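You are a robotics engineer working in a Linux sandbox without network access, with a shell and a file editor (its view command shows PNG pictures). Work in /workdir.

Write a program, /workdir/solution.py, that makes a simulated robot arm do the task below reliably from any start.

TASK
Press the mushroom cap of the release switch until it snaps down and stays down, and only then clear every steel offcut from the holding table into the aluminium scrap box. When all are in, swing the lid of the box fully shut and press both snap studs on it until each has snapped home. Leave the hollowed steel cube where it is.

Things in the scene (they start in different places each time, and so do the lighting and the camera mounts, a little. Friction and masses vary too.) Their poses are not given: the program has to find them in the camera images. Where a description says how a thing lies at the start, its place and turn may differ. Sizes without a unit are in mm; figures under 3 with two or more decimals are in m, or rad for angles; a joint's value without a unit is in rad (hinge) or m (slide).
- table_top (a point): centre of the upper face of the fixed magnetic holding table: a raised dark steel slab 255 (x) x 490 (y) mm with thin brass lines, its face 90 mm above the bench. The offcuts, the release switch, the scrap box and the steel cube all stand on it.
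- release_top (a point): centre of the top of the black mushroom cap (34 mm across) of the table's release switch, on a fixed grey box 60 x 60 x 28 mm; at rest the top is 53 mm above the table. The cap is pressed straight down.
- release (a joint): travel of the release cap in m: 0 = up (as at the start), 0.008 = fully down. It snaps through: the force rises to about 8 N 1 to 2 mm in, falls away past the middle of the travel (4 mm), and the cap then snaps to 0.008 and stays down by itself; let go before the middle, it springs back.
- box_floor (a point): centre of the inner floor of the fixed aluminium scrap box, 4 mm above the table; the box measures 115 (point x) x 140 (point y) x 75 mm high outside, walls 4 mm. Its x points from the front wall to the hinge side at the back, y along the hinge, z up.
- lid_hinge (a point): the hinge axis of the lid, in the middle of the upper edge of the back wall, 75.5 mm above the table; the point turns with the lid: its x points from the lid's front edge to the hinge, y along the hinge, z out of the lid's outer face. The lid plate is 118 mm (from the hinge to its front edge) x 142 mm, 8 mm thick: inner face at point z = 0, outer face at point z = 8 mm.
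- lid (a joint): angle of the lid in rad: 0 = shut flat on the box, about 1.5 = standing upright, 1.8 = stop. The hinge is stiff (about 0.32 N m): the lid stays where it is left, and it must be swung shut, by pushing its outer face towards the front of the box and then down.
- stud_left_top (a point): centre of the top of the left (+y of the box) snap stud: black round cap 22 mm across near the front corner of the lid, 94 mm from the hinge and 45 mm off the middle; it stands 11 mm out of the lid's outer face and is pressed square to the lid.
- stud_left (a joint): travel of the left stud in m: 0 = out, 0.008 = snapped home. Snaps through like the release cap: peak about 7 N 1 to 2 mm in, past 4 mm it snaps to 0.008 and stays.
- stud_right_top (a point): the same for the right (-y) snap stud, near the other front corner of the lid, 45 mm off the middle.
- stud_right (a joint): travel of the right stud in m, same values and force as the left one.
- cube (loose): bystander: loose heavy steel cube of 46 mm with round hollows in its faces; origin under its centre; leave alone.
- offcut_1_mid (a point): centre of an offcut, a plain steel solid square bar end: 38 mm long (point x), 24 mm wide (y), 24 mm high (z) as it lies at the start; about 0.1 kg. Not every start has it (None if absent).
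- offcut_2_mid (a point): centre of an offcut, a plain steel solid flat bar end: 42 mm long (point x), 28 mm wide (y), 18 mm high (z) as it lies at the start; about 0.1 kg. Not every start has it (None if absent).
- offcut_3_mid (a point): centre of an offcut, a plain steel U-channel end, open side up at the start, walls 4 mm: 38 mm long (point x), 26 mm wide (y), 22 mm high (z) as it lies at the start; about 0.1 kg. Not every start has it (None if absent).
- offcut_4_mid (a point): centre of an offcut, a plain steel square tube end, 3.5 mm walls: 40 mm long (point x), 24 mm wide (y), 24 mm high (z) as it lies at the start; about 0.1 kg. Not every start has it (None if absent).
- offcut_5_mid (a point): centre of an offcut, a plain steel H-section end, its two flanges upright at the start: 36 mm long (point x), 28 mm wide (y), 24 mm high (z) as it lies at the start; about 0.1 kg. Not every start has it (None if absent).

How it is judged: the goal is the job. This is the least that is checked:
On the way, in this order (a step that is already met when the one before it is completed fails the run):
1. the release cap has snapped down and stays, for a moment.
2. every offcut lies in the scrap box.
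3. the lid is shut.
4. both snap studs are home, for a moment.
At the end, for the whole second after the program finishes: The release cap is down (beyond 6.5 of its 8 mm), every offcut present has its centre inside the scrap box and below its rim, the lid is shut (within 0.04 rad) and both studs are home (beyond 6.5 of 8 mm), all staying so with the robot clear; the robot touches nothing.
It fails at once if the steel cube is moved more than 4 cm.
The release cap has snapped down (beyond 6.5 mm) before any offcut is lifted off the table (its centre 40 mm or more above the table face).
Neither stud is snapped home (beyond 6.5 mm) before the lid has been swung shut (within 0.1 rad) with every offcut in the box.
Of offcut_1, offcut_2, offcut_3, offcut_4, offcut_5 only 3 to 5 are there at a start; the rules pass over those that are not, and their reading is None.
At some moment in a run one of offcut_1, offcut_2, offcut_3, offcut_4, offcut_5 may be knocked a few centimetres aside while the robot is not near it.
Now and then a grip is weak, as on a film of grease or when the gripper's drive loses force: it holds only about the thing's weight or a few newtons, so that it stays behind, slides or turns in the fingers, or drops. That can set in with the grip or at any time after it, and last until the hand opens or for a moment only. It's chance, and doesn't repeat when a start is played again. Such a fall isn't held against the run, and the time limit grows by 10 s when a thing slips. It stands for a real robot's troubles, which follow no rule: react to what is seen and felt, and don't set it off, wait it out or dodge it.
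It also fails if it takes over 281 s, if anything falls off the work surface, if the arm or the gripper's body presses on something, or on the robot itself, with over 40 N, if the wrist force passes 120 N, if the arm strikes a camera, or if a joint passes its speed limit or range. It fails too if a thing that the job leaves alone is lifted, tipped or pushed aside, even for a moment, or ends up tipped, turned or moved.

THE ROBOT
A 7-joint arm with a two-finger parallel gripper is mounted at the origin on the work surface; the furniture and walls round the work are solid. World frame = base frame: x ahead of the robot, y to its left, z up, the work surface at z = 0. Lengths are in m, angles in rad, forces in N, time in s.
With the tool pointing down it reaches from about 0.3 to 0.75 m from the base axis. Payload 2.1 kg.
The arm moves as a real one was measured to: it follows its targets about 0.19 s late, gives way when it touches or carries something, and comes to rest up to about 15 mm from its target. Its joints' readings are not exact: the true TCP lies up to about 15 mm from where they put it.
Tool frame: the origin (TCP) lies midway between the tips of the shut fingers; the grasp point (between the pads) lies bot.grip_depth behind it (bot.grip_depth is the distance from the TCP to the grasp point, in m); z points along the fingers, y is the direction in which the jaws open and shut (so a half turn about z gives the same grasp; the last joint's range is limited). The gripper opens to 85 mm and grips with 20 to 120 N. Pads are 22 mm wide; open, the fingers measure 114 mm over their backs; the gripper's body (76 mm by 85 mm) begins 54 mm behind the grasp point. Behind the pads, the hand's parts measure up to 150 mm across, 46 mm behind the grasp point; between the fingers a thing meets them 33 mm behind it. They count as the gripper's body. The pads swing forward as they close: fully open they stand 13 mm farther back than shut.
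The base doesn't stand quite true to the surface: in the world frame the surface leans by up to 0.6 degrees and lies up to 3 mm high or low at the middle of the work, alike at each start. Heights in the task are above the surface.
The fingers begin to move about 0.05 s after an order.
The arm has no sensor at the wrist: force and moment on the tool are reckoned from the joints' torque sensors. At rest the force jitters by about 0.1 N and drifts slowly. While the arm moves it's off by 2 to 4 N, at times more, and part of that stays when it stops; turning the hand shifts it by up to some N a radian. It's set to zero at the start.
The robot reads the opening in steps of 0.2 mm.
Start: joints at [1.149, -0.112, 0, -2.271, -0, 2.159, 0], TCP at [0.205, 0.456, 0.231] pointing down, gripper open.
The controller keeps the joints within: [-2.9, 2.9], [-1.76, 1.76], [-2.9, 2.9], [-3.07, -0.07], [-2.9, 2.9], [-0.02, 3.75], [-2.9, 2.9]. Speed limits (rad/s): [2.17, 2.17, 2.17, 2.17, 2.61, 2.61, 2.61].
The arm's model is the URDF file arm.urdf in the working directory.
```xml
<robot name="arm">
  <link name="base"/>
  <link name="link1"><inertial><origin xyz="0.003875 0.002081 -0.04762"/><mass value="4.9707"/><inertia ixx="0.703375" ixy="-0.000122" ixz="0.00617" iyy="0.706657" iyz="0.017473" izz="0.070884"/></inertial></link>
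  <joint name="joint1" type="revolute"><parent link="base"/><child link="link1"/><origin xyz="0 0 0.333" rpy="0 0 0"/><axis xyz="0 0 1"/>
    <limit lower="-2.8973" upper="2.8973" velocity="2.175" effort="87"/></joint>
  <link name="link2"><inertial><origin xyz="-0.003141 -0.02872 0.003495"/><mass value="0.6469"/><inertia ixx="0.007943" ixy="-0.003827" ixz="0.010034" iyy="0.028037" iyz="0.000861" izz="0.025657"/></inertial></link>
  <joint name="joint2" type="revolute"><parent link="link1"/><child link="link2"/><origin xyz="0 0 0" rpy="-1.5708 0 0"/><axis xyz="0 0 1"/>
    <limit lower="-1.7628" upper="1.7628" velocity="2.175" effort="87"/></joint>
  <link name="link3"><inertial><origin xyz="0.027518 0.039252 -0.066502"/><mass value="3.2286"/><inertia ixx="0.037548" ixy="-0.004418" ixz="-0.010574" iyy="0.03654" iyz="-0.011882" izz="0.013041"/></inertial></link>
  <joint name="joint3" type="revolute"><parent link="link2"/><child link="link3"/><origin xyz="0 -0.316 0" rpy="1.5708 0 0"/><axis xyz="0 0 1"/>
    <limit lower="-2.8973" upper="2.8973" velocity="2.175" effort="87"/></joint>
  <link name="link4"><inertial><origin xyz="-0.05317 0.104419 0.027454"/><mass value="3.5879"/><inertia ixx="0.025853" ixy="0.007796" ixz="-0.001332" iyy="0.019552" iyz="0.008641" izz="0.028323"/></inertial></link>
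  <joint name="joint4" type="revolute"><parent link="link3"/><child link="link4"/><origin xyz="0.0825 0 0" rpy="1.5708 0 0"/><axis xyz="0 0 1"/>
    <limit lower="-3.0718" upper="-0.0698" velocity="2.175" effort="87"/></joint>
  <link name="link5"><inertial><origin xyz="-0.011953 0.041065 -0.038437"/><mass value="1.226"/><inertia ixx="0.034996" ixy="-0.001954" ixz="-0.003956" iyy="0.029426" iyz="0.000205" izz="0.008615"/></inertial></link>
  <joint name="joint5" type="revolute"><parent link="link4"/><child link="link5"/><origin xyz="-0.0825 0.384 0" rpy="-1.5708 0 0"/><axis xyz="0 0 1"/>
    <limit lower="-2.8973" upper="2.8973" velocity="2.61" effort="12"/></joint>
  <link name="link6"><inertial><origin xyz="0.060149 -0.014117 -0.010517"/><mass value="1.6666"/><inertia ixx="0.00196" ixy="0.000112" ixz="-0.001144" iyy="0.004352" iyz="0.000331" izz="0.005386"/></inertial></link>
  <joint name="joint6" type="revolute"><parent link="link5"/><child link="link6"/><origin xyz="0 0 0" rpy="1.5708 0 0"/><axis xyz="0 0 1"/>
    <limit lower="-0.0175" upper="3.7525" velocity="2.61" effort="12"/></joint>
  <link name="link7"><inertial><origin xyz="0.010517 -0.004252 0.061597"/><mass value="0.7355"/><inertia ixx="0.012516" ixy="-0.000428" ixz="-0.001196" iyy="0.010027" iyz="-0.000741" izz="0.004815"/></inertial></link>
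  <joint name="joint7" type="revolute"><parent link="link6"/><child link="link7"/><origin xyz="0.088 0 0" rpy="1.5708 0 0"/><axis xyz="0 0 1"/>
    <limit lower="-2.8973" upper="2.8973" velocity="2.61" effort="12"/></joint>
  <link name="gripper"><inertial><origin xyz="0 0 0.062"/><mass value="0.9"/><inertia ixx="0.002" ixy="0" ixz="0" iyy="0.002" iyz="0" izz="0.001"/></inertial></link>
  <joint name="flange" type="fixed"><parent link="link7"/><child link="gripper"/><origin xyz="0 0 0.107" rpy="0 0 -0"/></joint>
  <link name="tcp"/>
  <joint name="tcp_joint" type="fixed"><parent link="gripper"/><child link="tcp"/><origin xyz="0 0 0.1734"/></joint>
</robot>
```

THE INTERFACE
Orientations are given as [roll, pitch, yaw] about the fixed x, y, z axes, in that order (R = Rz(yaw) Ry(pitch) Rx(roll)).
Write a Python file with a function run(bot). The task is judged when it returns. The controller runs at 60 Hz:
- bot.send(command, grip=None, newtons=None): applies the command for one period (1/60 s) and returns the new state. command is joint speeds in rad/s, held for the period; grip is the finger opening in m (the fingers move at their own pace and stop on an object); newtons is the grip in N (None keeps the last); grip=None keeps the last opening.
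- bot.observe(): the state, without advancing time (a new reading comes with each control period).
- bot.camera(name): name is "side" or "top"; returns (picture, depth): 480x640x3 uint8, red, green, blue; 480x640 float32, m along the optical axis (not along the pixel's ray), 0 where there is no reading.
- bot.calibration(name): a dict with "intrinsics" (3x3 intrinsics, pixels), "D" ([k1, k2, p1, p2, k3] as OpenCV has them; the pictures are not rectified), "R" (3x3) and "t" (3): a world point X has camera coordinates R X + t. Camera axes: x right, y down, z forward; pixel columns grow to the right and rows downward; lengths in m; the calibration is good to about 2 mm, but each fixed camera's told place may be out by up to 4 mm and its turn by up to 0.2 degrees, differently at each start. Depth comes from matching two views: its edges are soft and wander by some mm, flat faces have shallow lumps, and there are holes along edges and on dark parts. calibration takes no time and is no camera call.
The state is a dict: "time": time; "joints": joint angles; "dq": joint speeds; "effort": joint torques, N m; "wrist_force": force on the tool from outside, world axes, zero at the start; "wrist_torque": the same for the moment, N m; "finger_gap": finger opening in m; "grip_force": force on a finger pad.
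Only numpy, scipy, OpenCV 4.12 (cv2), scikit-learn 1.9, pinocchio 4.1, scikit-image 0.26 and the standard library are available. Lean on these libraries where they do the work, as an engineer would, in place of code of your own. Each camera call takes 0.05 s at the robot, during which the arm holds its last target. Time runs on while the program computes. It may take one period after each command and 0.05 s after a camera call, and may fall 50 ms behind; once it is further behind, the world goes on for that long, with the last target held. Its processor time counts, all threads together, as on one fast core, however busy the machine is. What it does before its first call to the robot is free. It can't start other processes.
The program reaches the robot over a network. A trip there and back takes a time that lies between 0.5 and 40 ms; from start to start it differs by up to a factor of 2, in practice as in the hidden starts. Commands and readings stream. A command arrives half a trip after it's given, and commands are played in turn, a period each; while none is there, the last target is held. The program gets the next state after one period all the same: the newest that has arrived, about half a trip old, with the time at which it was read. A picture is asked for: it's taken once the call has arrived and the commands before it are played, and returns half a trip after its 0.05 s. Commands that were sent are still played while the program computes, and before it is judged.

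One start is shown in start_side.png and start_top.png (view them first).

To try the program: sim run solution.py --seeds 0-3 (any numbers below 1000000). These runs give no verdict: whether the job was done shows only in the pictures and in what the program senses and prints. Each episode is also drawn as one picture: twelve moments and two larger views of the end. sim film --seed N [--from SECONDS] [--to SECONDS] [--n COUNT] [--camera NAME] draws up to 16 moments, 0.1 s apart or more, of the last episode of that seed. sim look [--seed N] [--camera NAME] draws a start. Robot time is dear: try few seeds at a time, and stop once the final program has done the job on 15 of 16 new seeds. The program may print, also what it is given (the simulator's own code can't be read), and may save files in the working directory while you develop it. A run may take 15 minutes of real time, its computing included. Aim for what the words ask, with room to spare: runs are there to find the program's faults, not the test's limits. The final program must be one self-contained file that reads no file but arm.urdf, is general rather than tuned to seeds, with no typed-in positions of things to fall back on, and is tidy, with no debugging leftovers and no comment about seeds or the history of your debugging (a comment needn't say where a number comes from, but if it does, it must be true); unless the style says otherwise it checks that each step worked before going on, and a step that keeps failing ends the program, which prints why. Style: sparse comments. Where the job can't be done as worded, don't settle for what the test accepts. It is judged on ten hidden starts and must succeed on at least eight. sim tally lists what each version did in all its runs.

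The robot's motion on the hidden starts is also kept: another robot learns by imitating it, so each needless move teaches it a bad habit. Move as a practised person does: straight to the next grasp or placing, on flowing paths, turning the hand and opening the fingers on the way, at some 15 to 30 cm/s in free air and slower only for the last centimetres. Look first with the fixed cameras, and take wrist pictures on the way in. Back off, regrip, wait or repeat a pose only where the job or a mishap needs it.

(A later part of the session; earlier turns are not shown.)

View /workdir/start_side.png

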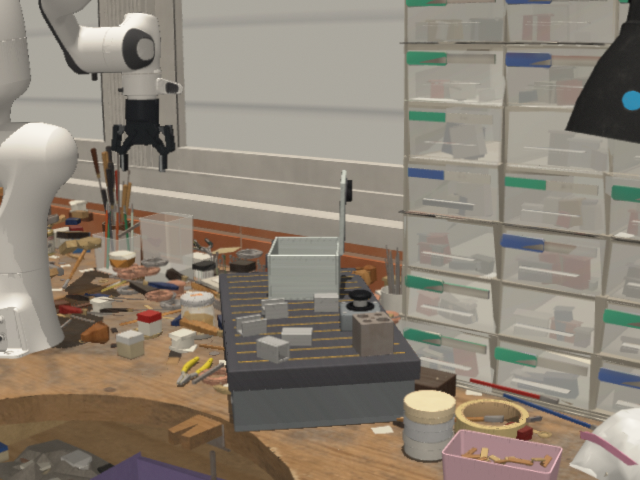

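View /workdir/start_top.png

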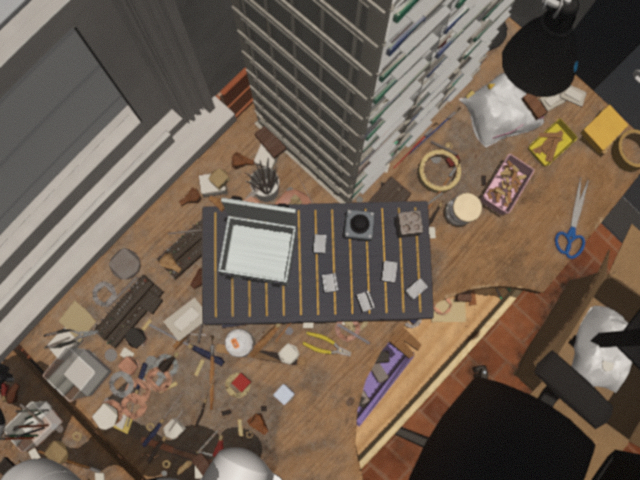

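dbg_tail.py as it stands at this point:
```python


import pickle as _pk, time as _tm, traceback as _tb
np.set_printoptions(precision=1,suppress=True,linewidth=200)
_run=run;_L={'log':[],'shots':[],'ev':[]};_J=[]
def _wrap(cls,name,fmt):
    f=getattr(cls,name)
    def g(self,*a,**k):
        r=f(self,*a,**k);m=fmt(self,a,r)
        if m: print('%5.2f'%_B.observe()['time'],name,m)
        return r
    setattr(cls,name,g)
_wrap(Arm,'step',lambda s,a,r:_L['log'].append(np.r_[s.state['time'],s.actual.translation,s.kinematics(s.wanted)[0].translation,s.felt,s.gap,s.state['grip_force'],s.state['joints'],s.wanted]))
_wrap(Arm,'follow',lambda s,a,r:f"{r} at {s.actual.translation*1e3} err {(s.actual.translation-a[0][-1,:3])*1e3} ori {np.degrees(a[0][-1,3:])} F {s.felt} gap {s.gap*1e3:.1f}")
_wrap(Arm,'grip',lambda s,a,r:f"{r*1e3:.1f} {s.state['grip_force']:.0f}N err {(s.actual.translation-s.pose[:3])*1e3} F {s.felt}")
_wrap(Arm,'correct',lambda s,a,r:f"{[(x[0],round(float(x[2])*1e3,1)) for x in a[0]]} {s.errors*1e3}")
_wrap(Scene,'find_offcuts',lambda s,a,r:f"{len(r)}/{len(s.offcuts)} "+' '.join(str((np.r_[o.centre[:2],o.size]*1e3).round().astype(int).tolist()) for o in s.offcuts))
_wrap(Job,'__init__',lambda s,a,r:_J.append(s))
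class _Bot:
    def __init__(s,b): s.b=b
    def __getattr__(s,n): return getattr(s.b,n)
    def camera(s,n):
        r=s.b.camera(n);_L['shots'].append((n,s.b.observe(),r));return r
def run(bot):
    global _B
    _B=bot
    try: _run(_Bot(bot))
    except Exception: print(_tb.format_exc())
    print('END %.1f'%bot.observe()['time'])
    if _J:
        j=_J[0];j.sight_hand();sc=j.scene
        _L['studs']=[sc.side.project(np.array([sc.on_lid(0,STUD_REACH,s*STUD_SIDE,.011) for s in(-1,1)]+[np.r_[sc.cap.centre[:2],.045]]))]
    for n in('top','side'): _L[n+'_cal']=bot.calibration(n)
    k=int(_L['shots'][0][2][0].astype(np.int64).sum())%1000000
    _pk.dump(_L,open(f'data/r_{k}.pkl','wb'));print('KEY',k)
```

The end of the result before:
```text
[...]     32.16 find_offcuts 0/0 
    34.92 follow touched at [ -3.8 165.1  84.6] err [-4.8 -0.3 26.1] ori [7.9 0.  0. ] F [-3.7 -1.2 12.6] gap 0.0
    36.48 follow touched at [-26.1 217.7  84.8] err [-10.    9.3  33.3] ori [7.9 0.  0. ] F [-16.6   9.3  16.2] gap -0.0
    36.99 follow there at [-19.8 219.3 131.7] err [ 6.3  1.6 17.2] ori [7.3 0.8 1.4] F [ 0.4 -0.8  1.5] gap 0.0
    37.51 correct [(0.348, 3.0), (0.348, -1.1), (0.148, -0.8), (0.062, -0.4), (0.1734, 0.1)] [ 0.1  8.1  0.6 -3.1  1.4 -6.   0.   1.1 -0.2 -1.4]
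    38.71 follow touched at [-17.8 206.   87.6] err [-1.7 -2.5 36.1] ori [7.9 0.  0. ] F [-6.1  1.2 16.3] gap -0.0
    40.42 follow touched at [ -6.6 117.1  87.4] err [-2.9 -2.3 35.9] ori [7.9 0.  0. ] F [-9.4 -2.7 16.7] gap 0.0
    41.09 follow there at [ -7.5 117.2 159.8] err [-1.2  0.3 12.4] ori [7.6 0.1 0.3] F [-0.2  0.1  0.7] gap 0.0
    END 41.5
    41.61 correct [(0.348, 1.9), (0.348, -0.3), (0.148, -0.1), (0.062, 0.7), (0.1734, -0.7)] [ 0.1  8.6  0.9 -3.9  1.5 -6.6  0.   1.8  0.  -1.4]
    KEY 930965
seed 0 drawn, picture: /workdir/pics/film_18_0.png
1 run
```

View /workdir/pics/film_18_0.png

```bash
cd /workdir; sed -i "s/s.state\['joints'\],s.wanted\]/s.state['joints'],s.wanted,s.target]/" dbg_tail.py
cat > exp2.py <<'E'
import numpy as np, pickle
E
sed -n '1,/^def ori/p' exp1.py > exp2.py; cat >> exp2.py <<'E'
def run(bot):
    log=[];s=bot.observe();qt=s['joints'].copy();rng=np.random.default_rng(0)
    def go(q1,N,W):
        nonlocal qt
        q0=qt.copy()
        for i in range(N+W):
            u=min(1,(i+1)/N);u=u*u*(3-2*u);qn=q0+(q1-q0)*u
            log.append((qn,bot.send((qn-qt)*60)));qt=qn
    go(ik(np.array((.38,.05,.36)),ori(0),qt),90,0)
    c=ik(np.array((.42,-.25,.3)),ori(0),qt);go(c,70,30)
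    for k in range(22): go(c+rng.uniform(-.06,.06,7),int(rng.integers(7,25)),int(rng.integers(0,30)))
    pickle.dump(log,open('data/dyn.pkl','wb'))
E
sim run exp2.py --seeds 0; which gcc cc
```

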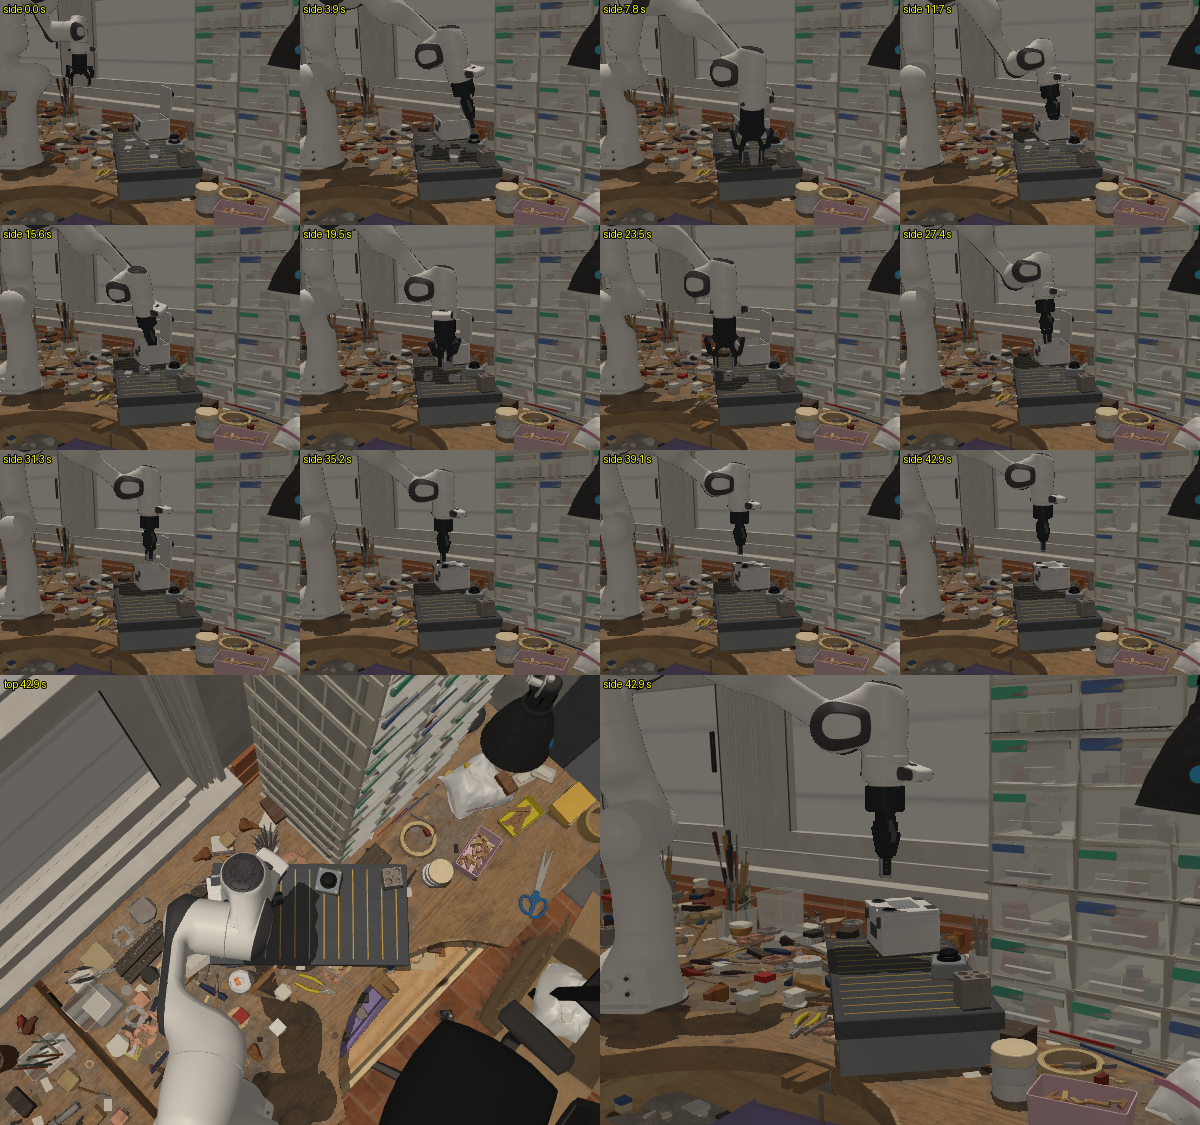

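```text
seed 0: ran (15.7 s)
  peaks (forces smoothed over 0.04 s; joint_speed as a share of its limit): {'wrist_N': 6.66, 'joint_speed': 0.47}
seed 0 drawn, picture: /workdir/pics/film_19_0.png
1 run
which: no gcc in (/usr/local/sbin:/usr/local/bin:/usr/sbin:/usr/bin:/sbin:/bin)
which: no cc in (/usr/local/sbin:/usr/local/bin:/usr/sbin:/usr/bin:/sbin:/bin)
```

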